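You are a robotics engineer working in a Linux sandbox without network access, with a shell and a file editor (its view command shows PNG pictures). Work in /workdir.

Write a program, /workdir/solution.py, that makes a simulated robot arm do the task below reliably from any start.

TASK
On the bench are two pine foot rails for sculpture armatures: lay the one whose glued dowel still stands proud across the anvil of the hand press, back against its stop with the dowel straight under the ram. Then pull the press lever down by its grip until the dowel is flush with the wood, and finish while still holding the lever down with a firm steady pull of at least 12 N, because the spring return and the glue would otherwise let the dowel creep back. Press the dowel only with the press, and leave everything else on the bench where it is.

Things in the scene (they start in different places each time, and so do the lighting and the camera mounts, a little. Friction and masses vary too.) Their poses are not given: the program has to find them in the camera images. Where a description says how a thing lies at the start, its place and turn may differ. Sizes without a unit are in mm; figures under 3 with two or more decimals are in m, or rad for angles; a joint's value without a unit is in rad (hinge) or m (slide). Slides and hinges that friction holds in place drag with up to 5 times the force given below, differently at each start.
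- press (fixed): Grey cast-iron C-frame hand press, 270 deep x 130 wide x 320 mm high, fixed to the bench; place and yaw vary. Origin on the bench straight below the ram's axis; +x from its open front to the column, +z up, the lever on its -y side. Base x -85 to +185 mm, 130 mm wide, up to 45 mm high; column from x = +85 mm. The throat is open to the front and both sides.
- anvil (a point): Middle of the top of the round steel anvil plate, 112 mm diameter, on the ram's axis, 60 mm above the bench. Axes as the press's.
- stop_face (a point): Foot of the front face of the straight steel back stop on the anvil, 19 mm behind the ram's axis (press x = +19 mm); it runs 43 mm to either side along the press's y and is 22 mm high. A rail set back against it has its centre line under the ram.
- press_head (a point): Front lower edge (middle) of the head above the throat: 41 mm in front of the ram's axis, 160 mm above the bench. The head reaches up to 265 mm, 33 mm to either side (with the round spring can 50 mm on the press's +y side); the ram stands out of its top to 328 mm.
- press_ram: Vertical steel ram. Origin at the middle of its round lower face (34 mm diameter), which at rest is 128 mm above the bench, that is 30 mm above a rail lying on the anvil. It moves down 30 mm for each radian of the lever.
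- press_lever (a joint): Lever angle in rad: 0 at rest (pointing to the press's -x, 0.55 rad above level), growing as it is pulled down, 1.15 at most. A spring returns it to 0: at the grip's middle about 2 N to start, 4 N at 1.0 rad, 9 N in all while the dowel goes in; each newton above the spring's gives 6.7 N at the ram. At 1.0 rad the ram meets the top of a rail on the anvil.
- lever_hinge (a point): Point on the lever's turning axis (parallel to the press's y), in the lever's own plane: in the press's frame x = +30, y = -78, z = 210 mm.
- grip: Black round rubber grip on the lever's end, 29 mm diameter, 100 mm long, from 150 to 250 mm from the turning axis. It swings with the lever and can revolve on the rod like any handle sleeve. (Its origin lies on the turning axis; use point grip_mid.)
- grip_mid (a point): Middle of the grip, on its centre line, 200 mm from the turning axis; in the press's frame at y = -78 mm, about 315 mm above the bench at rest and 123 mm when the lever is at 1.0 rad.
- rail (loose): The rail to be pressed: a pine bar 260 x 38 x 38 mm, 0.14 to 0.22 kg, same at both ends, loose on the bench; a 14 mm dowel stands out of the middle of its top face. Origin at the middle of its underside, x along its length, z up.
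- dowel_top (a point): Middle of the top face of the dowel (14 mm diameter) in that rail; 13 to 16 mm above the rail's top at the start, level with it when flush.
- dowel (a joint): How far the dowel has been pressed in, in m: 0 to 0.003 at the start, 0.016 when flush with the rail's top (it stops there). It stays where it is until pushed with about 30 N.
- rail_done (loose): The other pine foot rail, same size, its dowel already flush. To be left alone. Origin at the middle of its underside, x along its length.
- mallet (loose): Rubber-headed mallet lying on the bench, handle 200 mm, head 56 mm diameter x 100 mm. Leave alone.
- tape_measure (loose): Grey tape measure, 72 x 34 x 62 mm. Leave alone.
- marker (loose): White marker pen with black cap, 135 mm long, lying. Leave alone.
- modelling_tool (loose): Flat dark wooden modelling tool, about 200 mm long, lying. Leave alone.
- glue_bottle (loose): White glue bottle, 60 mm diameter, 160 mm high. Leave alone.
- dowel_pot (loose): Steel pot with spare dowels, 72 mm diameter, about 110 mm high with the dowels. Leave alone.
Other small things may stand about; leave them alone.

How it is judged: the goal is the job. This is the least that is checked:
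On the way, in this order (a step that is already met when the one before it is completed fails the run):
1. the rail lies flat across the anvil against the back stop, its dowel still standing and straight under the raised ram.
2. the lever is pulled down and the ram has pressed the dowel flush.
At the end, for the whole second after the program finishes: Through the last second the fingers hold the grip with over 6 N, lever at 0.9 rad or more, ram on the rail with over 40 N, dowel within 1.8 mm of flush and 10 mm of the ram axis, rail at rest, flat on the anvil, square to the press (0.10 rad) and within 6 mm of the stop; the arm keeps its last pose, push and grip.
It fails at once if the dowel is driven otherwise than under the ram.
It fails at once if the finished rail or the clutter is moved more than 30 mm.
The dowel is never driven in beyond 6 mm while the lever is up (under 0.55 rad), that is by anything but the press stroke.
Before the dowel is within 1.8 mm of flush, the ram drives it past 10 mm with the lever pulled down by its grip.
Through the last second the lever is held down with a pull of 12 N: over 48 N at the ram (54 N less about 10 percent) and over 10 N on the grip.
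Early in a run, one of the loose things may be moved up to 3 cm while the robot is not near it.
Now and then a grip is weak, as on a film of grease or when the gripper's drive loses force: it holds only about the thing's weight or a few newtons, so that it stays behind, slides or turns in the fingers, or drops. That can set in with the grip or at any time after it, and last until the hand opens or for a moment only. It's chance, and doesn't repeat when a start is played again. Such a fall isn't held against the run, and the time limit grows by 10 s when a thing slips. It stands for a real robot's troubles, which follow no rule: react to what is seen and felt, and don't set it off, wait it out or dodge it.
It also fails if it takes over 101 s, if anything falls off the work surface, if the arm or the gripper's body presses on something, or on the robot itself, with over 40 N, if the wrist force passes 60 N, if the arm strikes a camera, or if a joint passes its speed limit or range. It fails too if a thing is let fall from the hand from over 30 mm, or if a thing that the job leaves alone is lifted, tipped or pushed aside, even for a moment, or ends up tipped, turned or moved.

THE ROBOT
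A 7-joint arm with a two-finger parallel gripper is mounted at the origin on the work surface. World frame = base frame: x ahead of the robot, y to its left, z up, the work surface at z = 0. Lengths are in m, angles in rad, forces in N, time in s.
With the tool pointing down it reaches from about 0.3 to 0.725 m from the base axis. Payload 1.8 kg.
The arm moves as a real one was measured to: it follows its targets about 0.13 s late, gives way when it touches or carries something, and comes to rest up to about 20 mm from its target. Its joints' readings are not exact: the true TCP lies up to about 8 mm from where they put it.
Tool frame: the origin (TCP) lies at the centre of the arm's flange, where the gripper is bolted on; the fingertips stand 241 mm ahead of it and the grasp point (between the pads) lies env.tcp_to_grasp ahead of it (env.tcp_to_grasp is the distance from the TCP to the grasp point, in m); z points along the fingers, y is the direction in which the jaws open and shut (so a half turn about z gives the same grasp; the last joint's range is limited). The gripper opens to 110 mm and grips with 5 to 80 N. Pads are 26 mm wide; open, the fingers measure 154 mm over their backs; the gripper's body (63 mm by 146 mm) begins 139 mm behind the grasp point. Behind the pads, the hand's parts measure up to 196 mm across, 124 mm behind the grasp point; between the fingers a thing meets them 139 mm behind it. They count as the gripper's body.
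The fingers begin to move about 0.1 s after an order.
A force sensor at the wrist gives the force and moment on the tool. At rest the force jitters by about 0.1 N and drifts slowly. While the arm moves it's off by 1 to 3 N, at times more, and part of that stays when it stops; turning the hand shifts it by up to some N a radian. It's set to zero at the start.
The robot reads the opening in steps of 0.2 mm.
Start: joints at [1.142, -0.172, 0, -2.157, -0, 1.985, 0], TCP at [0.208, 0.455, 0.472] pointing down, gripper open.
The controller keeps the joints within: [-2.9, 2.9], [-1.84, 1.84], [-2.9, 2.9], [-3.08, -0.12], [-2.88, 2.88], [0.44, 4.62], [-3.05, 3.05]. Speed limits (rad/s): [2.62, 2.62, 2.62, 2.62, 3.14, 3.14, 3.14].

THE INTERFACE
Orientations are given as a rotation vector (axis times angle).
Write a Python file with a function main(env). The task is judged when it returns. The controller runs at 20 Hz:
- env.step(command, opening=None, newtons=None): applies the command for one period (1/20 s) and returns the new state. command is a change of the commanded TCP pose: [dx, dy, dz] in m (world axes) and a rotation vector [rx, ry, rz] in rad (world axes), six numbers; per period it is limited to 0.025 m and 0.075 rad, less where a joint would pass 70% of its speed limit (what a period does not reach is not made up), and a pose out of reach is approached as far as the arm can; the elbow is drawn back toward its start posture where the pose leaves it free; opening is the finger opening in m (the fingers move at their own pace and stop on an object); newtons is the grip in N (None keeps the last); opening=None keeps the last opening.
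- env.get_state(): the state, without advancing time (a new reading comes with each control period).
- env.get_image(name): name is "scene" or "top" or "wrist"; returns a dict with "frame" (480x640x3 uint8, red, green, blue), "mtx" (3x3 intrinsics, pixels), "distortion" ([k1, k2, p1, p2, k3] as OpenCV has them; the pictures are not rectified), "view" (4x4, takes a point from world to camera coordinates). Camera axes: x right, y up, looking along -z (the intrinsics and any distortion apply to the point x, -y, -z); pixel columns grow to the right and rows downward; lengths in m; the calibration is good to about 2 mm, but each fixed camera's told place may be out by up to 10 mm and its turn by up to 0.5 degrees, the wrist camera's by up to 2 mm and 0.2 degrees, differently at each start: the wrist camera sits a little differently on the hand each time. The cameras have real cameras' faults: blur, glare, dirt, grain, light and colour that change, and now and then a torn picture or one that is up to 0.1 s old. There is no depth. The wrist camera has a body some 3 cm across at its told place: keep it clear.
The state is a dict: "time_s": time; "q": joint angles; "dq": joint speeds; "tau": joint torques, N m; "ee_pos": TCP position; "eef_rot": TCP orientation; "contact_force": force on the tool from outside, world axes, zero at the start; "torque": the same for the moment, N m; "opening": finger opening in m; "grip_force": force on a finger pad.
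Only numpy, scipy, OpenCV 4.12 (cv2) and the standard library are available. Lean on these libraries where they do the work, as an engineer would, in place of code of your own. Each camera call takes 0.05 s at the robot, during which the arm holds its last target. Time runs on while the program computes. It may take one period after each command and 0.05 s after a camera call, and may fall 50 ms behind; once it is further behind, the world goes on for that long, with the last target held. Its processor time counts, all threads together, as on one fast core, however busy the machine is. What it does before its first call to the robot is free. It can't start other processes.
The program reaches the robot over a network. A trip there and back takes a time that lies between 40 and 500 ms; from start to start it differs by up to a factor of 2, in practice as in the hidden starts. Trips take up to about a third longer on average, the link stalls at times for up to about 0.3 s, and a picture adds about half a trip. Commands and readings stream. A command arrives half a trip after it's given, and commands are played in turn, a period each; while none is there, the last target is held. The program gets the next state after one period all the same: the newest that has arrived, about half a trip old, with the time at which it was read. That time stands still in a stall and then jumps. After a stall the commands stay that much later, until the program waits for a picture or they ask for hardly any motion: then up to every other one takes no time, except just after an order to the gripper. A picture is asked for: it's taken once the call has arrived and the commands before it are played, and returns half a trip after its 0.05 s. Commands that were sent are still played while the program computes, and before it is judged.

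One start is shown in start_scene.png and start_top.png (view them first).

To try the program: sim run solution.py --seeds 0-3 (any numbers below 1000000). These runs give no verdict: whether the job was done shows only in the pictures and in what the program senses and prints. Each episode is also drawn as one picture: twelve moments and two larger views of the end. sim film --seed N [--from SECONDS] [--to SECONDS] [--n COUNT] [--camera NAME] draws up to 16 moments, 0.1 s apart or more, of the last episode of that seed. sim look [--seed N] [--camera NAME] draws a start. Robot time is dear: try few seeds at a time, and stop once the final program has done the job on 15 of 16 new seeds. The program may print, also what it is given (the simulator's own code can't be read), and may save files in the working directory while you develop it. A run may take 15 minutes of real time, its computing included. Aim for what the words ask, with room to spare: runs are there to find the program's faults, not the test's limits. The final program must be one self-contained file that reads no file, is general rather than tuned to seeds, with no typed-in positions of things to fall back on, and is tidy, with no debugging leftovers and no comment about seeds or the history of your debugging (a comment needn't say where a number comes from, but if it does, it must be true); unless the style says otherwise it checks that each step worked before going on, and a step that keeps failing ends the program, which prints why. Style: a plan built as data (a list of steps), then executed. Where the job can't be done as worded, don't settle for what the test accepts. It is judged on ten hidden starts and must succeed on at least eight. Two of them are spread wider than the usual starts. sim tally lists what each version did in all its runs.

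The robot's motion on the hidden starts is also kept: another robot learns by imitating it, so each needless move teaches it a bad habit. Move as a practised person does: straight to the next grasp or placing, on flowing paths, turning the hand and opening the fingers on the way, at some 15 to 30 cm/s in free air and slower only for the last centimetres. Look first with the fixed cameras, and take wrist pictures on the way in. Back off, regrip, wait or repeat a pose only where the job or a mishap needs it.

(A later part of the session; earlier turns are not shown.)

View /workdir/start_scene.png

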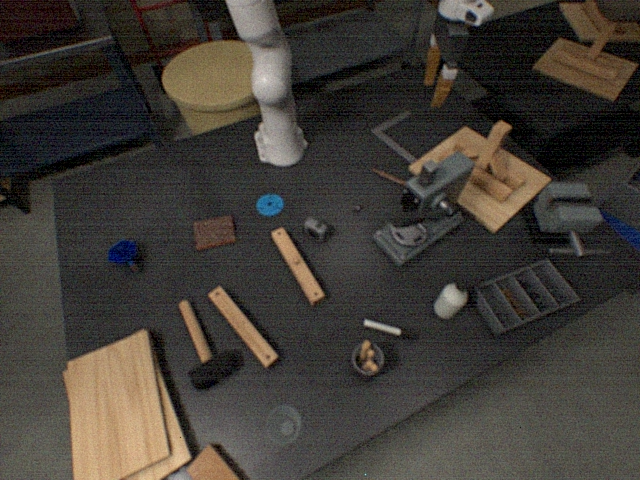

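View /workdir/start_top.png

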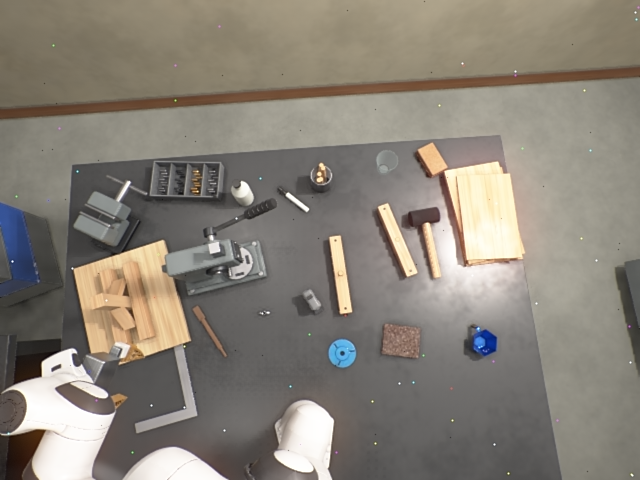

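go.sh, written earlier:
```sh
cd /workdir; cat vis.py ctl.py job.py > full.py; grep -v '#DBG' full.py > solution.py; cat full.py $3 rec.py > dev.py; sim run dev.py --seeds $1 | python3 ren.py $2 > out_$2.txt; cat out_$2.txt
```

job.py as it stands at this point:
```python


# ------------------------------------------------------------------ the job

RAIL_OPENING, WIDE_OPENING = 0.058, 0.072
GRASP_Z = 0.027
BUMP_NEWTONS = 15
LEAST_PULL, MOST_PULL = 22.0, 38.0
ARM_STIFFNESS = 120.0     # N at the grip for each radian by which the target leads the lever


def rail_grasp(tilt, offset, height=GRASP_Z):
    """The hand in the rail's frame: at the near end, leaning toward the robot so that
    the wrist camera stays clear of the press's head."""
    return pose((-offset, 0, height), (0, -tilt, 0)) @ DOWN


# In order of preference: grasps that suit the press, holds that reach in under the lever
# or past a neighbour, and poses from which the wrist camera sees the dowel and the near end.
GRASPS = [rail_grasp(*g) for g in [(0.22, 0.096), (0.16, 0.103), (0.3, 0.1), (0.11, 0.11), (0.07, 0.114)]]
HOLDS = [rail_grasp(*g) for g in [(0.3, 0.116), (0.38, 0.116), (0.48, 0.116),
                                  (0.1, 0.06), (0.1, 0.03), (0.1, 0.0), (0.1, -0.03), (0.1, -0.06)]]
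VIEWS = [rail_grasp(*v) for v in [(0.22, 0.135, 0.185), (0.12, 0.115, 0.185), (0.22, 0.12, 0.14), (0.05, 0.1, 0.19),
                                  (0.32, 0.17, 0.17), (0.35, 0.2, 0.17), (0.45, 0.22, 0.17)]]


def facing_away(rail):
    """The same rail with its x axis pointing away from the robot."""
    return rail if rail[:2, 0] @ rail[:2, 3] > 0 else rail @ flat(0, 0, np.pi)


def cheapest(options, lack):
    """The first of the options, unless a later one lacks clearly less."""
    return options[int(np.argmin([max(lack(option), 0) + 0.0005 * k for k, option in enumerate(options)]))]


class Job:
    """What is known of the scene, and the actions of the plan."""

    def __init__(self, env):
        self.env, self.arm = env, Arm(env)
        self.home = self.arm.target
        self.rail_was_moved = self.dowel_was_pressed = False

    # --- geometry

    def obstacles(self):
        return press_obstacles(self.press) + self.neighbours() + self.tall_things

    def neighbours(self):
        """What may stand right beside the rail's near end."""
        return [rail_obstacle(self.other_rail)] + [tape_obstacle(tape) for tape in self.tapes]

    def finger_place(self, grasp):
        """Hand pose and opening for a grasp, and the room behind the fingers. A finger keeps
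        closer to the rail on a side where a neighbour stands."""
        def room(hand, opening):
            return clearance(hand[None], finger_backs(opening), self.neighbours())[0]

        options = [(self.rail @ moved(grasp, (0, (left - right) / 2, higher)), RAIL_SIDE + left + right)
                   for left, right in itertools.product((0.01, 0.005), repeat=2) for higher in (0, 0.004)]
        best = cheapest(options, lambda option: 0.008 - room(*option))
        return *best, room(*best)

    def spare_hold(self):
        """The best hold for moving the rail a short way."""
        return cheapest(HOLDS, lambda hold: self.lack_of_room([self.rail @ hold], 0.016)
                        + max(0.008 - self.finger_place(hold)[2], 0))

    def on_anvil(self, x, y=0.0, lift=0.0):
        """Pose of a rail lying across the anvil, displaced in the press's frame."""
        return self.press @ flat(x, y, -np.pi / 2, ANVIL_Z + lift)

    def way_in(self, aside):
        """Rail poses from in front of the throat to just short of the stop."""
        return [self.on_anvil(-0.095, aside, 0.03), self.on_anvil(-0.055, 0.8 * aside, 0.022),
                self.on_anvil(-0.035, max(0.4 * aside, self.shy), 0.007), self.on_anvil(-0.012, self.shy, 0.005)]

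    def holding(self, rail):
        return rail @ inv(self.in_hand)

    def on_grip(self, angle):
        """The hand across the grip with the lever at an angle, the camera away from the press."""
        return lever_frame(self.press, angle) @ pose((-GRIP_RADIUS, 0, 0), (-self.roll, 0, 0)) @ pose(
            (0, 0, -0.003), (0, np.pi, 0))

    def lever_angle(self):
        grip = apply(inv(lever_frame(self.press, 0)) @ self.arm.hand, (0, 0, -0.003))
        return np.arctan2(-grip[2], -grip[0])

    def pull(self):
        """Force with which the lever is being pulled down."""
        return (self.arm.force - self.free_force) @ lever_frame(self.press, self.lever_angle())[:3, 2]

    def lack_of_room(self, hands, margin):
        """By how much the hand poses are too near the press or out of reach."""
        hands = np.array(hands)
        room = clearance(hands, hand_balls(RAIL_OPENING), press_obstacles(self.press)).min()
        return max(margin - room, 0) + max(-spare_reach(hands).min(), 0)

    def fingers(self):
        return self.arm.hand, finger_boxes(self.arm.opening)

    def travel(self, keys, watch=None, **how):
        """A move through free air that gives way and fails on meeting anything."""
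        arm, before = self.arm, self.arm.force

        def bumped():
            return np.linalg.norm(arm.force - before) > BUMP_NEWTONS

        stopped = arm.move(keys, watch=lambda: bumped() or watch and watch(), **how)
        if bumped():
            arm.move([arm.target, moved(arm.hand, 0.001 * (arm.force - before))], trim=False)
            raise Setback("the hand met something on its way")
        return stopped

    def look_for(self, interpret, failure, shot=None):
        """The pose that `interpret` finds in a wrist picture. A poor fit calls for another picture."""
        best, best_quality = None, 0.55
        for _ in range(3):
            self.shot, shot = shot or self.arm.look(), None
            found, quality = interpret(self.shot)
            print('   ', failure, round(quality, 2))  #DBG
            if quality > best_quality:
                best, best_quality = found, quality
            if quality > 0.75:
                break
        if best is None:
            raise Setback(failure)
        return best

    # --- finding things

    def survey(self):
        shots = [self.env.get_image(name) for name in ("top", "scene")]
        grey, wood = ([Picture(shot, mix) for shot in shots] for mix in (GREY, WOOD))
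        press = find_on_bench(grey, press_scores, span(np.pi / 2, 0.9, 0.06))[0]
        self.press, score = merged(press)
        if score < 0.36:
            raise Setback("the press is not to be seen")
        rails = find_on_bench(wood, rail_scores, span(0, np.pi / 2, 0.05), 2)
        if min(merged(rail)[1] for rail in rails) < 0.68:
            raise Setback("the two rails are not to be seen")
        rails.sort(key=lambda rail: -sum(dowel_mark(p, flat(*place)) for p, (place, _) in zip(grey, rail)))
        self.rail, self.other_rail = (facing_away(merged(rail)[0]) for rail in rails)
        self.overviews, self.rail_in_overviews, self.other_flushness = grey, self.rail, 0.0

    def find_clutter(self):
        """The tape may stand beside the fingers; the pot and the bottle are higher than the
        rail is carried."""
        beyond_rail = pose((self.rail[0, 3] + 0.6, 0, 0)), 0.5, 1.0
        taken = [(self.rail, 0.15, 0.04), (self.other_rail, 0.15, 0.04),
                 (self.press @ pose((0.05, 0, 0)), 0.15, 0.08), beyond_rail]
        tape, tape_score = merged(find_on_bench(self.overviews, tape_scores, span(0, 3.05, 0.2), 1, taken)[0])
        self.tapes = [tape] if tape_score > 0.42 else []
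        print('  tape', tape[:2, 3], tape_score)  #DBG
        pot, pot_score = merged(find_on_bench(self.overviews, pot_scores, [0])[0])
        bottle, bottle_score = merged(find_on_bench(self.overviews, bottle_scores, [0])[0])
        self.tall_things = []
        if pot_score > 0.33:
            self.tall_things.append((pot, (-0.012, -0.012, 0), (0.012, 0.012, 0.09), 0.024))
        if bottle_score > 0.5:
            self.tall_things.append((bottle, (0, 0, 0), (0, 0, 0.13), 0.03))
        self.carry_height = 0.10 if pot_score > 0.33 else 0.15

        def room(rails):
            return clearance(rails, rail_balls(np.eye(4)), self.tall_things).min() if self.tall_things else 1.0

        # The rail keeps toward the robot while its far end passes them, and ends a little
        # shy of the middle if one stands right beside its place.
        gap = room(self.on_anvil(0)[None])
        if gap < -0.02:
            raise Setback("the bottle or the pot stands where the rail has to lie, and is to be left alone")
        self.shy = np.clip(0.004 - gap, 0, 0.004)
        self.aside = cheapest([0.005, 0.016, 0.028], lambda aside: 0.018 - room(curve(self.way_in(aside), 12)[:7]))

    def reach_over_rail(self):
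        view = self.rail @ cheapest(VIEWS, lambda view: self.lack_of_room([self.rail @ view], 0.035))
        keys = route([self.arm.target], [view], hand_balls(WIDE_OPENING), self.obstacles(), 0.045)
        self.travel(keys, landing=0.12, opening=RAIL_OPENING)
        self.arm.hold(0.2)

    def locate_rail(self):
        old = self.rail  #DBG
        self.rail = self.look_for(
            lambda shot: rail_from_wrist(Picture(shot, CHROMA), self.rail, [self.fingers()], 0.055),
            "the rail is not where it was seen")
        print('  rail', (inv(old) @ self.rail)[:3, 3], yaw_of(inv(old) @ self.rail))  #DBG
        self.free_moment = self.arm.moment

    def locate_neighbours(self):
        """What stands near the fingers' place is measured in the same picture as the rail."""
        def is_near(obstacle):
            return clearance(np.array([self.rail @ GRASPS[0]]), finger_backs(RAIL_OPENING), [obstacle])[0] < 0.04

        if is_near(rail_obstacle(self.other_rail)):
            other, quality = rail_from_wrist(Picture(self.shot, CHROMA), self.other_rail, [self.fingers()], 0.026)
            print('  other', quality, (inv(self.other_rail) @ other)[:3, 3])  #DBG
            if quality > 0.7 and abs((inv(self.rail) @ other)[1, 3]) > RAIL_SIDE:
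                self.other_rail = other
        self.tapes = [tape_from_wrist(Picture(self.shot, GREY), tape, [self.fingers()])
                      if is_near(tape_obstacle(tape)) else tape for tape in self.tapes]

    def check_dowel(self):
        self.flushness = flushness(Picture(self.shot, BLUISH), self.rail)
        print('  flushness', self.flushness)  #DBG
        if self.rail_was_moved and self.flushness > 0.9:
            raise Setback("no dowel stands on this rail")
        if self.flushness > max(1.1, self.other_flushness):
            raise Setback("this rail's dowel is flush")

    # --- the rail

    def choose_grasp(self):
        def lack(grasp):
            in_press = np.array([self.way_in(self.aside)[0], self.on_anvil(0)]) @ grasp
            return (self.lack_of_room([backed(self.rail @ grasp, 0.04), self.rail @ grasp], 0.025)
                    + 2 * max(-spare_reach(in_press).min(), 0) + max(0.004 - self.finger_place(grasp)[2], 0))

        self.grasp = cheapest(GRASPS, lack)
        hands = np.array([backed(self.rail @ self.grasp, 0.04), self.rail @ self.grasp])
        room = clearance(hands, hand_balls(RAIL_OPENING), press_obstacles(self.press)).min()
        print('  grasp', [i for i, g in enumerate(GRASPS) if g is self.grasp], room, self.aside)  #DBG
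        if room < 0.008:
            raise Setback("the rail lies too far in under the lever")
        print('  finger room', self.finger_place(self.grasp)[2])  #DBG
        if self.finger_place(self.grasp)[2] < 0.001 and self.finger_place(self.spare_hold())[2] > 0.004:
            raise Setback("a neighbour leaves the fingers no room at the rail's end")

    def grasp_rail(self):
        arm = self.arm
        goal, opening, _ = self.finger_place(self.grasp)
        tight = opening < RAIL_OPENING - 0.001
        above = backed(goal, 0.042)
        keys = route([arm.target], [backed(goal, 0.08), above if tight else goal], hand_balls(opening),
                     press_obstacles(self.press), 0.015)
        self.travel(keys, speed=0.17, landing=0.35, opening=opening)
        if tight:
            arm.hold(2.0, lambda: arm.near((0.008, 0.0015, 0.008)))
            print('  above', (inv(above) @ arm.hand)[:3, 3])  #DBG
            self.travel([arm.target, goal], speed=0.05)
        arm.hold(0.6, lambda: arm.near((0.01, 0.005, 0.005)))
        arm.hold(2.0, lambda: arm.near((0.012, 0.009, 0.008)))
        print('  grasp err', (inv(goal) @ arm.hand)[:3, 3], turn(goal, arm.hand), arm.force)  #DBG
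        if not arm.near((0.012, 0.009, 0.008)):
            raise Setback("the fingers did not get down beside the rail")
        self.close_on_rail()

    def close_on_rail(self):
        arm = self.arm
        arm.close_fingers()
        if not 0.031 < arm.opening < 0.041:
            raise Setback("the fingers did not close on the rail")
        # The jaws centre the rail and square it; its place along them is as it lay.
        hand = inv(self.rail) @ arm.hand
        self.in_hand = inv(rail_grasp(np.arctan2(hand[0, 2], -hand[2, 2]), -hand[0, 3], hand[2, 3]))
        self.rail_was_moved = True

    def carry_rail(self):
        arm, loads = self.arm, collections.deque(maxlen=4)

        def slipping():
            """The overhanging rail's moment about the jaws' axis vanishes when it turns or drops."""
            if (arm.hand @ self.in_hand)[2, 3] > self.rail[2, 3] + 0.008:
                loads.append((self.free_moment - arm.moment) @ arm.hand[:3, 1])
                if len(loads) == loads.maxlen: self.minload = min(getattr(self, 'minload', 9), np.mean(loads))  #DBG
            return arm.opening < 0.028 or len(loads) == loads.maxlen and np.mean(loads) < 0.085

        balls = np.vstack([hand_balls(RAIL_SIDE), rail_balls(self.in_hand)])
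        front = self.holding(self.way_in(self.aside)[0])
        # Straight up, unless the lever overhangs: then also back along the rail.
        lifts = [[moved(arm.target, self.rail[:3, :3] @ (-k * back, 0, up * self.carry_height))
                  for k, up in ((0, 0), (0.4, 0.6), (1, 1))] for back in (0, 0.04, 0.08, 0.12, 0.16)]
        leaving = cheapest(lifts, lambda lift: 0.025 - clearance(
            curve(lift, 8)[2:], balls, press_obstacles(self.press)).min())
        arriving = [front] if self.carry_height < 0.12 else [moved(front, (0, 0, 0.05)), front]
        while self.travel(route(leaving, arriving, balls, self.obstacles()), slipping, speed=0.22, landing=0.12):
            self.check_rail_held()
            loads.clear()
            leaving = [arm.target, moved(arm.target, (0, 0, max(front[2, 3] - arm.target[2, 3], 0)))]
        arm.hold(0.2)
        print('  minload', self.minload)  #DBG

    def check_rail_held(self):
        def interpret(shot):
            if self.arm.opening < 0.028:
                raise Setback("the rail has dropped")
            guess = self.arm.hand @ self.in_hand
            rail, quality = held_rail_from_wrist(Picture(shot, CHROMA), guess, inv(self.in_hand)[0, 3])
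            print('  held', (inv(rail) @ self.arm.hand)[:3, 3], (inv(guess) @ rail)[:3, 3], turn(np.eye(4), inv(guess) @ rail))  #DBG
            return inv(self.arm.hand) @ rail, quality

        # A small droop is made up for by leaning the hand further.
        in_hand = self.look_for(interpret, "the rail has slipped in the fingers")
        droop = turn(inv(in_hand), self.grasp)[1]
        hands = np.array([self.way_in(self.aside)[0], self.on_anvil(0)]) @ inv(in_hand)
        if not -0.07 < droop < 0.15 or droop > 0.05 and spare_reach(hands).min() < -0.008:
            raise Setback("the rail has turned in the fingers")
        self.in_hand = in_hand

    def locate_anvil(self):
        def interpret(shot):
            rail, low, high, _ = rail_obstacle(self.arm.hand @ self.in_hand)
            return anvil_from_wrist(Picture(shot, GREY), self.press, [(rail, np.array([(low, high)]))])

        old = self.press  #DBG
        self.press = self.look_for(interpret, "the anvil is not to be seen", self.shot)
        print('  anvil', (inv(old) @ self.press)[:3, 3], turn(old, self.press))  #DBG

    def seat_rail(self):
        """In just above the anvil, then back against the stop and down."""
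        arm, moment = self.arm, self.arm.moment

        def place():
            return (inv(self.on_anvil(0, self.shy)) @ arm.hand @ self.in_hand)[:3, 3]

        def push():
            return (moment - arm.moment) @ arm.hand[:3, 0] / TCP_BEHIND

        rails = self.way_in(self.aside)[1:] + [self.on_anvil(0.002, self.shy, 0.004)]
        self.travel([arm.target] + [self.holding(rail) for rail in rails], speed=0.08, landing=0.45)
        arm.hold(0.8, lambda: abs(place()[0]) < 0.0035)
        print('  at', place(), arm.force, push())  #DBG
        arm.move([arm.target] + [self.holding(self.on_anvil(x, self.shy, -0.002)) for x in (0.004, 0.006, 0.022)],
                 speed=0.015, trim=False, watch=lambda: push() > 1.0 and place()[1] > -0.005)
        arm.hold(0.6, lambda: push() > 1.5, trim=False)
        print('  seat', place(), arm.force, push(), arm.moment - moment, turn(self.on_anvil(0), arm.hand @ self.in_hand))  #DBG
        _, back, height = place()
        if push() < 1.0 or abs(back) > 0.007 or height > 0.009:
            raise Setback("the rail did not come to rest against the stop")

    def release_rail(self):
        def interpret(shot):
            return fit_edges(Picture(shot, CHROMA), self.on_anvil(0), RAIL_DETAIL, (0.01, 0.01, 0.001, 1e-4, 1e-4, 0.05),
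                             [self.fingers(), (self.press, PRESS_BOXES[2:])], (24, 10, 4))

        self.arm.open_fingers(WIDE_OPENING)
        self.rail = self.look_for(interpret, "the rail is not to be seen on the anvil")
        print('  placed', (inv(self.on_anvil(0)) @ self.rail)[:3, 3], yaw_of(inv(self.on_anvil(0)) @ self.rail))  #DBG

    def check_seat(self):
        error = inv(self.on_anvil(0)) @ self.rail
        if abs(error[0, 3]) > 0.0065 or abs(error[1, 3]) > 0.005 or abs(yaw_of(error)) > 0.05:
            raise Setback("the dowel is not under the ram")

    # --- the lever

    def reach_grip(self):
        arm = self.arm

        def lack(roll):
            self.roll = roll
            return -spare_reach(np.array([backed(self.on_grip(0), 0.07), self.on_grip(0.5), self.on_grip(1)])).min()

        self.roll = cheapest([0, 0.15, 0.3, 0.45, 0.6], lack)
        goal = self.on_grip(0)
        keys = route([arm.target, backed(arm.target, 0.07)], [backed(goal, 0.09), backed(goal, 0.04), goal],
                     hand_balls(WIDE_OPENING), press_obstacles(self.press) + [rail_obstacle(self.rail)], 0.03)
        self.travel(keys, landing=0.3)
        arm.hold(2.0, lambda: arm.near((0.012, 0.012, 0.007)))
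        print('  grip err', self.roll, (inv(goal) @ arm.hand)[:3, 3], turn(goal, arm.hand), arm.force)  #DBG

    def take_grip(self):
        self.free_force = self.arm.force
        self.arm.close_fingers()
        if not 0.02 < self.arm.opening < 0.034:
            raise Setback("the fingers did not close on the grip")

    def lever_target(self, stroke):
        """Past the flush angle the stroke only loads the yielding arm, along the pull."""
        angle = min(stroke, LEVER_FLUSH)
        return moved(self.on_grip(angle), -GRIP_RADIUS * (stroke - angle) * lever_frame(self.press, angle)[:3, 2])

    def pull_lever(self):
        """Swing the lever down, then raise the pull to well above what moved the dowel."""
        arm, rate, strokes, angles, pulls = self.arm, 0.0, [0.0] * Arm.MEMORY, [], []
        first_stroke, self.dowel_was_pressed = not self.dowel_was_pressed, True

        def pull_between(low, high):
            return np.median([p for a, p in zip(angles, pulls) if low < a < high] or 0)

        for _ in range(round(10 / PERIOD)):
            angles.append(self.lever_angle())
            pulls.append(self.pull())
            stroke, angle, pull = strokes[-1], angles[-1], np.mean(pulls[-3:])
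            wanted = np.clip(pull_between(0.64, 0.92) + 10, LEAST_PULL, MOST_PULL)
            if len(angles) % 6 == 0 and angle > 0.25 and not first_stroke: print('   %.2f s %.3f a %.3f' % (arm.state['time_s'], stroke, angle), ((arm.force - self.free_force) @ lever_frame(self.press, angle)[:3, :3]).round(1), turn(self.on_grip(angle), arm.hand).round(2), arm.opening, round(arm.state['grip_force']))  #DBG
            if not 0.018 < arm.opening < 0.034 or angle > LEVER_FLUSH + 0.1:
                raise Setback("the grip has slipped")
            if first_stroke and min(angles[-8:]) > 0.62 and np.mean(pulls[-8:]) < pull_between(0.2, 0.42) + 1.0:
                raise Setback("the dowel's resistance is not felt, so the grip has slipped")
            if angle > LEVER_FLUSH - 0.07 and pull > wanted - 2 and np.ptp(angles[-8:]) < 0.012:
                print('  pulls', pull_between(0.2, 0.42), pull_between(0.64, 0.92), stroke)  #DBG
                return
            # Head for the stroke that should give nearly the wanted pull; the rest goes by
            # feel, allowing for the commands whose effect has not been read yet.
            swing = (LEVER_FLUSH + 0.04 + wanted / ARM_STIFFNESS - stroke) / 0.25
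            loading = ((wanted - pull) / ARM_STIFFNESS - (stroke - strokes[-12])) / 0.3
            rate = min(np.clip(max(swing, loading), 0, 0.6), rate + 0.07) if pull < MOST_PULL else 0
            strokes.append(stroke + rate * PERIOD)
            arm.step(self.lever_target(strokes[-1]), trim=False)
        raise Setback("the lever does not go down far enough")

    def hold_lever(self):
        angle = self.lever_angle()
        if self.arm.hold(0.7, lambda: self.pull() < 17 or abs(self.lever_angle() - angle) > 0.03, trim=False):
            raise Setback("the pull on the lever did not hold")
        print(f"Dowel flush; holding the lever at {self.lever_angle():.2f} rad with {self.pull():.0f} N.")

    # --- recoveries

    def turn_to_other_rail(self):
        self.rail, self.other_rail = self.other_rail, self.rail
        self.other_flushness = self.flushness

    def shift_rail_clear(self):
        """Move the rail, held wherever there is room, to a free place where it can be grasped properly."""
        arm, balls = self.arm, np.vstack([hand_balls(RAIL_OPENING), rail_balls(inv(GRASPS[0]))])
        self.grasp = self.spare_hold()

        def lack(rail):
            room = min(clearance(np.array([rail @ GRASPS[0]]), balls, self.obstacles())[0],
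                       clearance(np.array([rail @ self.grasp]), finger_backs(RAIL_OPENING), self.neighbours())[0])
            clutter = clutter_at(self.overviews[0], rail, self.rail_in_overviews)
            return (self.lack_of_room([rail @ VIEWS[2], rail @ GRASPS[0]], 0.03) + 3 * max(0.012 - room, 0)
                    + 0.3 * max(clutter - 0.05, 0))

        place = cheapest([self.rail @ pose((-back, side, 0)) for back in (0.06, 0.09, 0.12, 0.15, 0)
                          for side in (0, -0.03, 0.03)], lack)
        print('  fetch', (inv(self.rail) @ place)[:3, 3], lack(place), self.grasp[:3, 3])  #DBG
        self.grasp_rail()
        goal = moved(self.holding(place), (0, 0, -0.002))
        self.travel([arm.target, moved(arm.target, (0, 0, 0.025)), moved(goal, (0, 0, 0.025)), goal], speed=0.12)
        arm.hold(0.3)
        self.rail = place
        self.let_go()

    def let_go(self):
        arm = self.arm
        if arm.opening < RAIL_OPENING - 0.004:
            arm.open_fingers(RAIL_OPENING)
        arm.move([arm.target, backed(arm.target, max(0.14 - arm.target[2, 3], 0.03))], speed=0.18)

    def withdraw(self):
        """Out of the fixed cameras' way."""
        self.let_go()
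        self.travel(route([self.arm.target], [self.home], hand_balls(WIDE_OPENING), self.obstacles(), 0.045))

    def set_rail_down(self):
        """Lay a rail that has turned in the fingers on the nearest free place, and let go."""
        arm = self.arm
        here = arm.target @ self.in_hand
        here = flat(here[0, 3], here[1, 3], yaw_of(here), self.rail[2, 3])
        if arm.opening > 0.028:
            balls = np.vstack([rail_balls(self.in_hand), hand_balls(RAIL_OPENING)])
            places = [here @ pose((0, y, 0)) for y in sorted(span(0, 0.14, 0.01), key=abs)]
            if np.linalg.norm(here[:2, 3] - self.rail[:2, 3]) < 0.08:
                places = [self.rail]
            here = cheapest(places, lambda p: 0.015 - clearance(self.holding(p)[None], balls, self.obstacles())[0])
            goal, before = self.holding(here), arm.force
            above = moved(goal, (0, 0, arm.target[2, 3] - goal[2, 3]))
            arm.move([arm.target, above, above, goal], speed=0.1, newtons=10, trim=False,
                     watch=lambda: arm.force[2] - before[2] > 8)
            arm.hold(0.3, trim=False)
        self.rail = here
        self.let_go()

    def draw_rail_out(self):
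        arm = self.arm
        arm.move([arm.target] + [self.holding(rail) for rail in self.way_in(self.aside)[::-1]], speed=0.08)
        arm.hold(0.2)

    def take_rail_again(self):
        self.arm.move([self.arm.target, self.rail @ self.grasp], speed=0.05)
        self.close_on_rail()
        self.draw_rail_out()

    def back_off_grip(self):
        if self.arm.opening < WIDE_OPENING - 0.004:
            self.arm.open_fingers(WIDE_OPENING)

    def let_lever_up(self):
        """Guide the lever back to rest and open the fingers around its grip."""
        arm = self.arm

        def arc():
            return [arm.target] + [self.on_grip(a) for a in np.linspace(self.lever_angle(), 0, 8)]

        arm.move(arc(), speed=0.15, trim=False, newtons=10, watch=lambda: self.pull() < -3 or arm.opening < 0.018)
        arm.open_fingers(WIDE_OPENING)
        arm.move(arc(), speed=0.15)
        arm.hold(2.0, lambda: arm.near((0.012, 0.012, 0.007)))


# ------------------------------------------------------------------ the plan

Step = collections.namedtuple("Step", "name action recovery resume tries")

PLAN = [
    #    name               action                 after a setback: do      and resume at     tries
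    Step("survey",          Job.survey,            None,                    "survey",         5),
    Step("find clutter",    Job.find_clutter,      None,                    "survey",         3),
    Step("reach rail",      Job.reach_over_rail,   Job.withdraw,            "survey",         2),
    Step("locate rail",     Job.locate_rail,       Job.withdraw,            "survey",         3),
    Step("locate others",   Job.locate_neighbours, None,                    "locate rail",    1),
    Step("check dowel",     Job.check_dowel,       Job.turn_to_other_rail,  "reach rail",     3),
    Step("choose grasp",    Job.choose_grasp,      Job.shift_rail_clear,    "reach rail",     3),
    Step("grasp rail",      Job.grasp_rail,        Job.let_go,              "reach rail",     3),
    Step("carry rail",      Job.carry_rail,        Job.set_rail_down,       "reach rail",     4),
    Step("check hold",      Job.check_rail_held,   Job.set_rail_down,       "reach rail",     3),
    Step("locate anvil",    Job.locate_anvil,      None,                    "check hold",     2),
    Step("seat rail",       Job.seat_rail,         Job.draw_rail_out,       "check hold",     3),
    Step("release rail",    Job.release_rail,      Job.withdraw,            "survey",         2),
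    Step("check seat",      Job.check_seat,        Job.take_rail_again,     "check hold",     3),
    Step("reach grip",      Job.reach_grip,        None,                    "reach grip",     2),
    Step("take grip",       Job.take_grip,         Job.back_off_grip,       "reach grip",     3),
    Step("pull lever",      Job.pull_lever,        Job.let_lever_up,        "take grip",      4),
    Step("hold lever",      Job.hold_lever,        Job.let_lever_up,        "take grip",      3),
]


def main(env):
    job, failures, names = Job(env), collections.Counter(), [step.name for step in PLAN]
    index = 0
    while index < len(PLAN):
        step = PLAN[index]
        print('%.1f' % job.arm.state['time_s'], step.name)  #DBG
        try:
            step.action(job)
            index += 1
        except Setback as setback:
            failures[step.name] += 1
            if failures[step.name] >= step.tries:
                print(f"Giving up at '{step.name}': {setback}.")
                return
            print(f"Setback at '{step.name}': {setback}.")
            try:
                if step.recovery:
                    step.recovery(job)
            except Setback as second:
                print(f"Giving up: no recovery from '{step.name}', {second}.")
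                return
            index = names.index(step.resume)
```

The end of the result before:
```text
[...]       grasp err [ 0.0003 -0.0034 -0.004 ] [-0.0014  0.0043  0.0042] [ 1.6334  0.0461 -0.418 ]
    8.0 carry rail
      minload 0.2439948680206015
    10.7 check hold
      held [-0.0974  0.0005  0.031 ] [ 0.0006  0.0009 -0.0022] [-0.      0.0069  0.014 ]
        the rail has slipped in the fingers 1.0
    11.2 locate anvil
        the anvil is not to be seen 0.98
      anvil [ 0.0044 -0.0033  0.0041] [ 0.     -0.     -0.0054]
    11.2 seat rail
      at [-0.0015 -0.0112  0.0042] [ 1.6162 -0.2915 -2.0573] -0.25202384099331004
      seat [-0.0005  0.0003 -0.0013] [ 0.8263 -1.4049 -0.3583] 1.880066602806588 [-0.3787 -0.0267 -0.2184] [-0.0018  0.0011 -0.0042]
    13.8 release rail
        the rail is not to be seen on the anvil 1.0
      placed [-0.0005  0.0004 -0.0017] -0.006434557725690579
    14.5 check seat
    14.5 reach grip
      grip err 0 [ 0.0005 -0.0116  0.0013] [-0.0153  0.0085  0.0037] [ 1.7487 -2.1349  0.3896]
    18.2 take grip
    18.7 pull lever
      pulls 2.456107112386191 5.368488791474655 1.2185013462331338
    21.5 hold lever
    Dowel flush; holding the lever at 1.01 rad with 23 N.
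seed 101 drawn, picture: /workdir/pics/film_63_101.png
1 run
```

```bash
cd /workdir && python3 - <<'E'
j=open('job.py').read()
j=j.replace("        return *best, room(*best)","        return best + (room(*best),)")
a=j.index("        first_stroke, self.dowel_was_pressed")
b=j.index("        for _ in range(round(10 / PERIOD))")
j=j[:a]+j[b:]
j=j.replace('''            wanted = np.clip(pull_between(0.64, 0.92) + 10, LEAST_PULL, MOST_PULL)
''','''            drag = np.median([p for a, p in zip(angles, pulls) if 0.64 < a < 0.92] or 0)
            wanted = np.clip(drag + 10, LEAST_PULL, MOST_PULL)
''')
j=j.replace(" and not first_stroke: print"," and getattr(self.env, 'verbose', 0): print")
j=j.replace('''            if first_stroke and min(angles[-8:]) > 0.62 and np.mean(pulls[-8:]) < pull_between(0.2, 0.42) + 1.0:
                raise Setback("the dowel's resistance is not felt, so the grip has slipped")
''','')
j=j.replace("pull_between(0.2, 0.42), pull_between(0.64, 0.92), stroke","drag, stroke")
j=j.replace("self.rail_was_moved = self.dowel_was_pressed = False","self.rail_was_moved = False")
open('job.py','w').write(j)
E
bash go.sh 19,27 f; sim tally | tail -2
```

```text
seed 19: ran (32.24 s, 0.6 s of it while the program computed)
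  peaks (forces smoothed over 0.04 s; joint_speed as a share of its limit): {'wrist_N': 26.42, 'joint_speed': 0.51}
  printed:
    0.0 survey
    0.0 find clutter
      tape [ 0.3705 -0.0752] 0.6548778712749481
    0.0 reach rail
    4.9 locate rail
        the rail is not where it was seen 0.98
      rail [0.021  0.0113 0.003 ] -0.015244216943479647
    5.4 locate others
    5.4 check dowel
      flushness 0.15970136
    5.4 choose grasp
      grasp [0] 0.24798733060256184 0.016
      finger room -0.00014895586364896494
    Setback at 'choose grasp': a neighbour leaves the fingers no room at the rail's end.
      fetch [ 0.   -0.03  0.  ] 0.00019713407557814602 [-0.06   0.     0.027]
      above [ 0.0003  0.0015 -0.0027]
      grasp err [-0.0019  0.0001 -0.0044] [-0.0032  0.0096 -0.0014] [ 0.4063 -0.9287 -0.0061]
    11.9 reach rail
    12.9 locate rail
        the rail is not where it was seen 0.98
      rail [ 0.0021  0.0024 -0.0004] 0.020748981923763423
    13.5 locate others
    13.5 check dowel
      flushness 0.148586
    13.5 choose grasp
      grasp [0] 0.27384770112504886 0.016
      finger room 0.02249144906203964
    13.5 grasp rail
      grasp err [-0.0001  0.001  -0.0036] [-0.0036  0.0113  0.0085] [ 0.4256 -0.4302 -0.3191]
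    16.3 carry rail
      minload 0.2692040114449345
    18.8 check hold
      held [-0.0922 -0.0006  0.0331] [-0.0001 -0.0008 -0.0021] [-0.      0.0083 -0.0153]
        the rail has slipped in the fingers 1.0
    19.4 locate anvil
        the anvil is not to be seen 0.96
      anvil [-0.0025 -0.0069  0.0029] [-0.     -0.     -0.0109]
    19.4 seat rail
      at [-0.0022 -0.0136  0.0039] [ 0.5766 -0.672  -2.2788] -0.15946512438526705
      seat [ 0.0006 -0.0003 -0.0009] [-1.1611 -1.8587  0.7589] 2.0707919895220006 [-0.383   0.246  -0.1981] [ 0.0037 -0.0011 -0.0005]
    21.9 release rail
        the rail is not to be seen on the anvil 1.0
      placed [ 0.0007 -0.0011 -0.0021] -0.011745971957595924
    22.7 check seat
    22.7 reach grip
      grip err 0.15 [ 0.0001 -0.0117  0.0018] [-0.0208  0.0065  0.0009] [ 0.0014 -0.6286 -0.4478]
    26.4 take grip
    27.0 pull lever
      pulls 6.417095092947761 1.2208593559380312
    29.9 hold lever
    Dowel flush; holding the lever at 1.00 rad with 25 N.
seed 27: ran (32.22 s, 0.69 s of it while the program computed)
  peaks (forces smoothed over 0.04 s; joint_speed as a share of its limit): {'wrist_N': 22.83, 'joint_speed': 0.46}
  printed:
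    0.0 survey
    0.0 find clutter
      tape [ 0.3722 -0.0359] 0.7904212176799774
    0.0 reach rail
    4.9 locate rail
        the rail is not where it was seen 1.0
      rail [ 0.0042 -0.0295  0.0037] -0.010704190492209114
    5.3 locate others
      other 0.5686274509803921 [-0.0027 -0.001   0.0091]
    5.3 check dowel
      flushness 0.074968174
    5.3 choose grasp
      grasp [1] 0.06468803778007978 0.005
      finger room -0.005929069466279857
    Setback at 'choose grasp': a neighbour leaves the fingers no room at the rail's end.
      fetch [-0.09  0.03  0.  ] 0.0029661735 [0.03  0.    0.027]
      grasp err [ 0.0019  0.0016 -0.0045] [0.0053 0.0015 0.0067] [-0.6205 -0.8291 -0.0078]
    11.9 reach rail
    13.3 locate rail
        the rail is not where it was seen 1.0
      rail [ 0.0067 -0.004  -0.0025] -0.025372162642286814
    13.8 locate others
    13.8 check dowel
      flushness 0.05443491
    13.8 choose grasp
      grasp [0] 0.1110025698102576 0.005
      finger room 0.05030357861345256
    13.8 grasp rail
      grasp err [ 0.0016 -0.0015 -0.0068] [-0.0004 -0.001   0.0022] [-1.1945 -0.3794  0.194 ]
    16.3 carry rail
      minload 0.15944968364435652
    18.3 check hold
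      held [-0.0966  0.0016  0.034 ] [-0.001  -0.0012 -0.0013] [-0.      0.008   0.0042]
        the rail has slipped in the fingers 1.0
    18.8 locate anvil
        the anvil is not to be seen 1.0
      anvil [0.     0.0005 0.0006] [-0.     -0.      0.0079]
    18.8 seat rail
      at [-0.0031 -0.0097  0.0059] [-1.0761 -1.1177 -1.6651] -0.0291892690539146
      seat [0.002  0.0005 0.0035] [-1.7844 -1.9589  0.5118] 1.654917431433439 [-0.3601  0.0308 -0.0715] [ 0.0041 -0.0105 -0.0063]
    22.0 release rail
        the rail is not to be seen on the anvil 0.99
      placed [ 0.0016  0.0003 -0.0001] -0.007121556706274598
    22.6 check seat
    22.6 reach grip
      grip err 0 [-0.0038 -0.0055 -0.0052] [ 0.0286  0.0169 -0.0016] [-2.2778 -0.2719  0.3349]
    26.1 take grip
    26.6 pull lever
      pulls 6.498168562786344 1.2330807377319524
    30.0 hold lever
    Dowel flush; holding the lever at 1.01 rad with 21 N.
seed 19 drawn, picture: /workdir/pics/film_65_19.png
seed 27 drawn, picture: /workdir/pics/film_65_27.png
2 run
version 9, dev.py: 2 runs, on seeds 19,27; peak wrist force 26 N, highest fall 0 mm, largest shift of a thing to be left alone 1 mm
The program as it stands hasn't run.
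```

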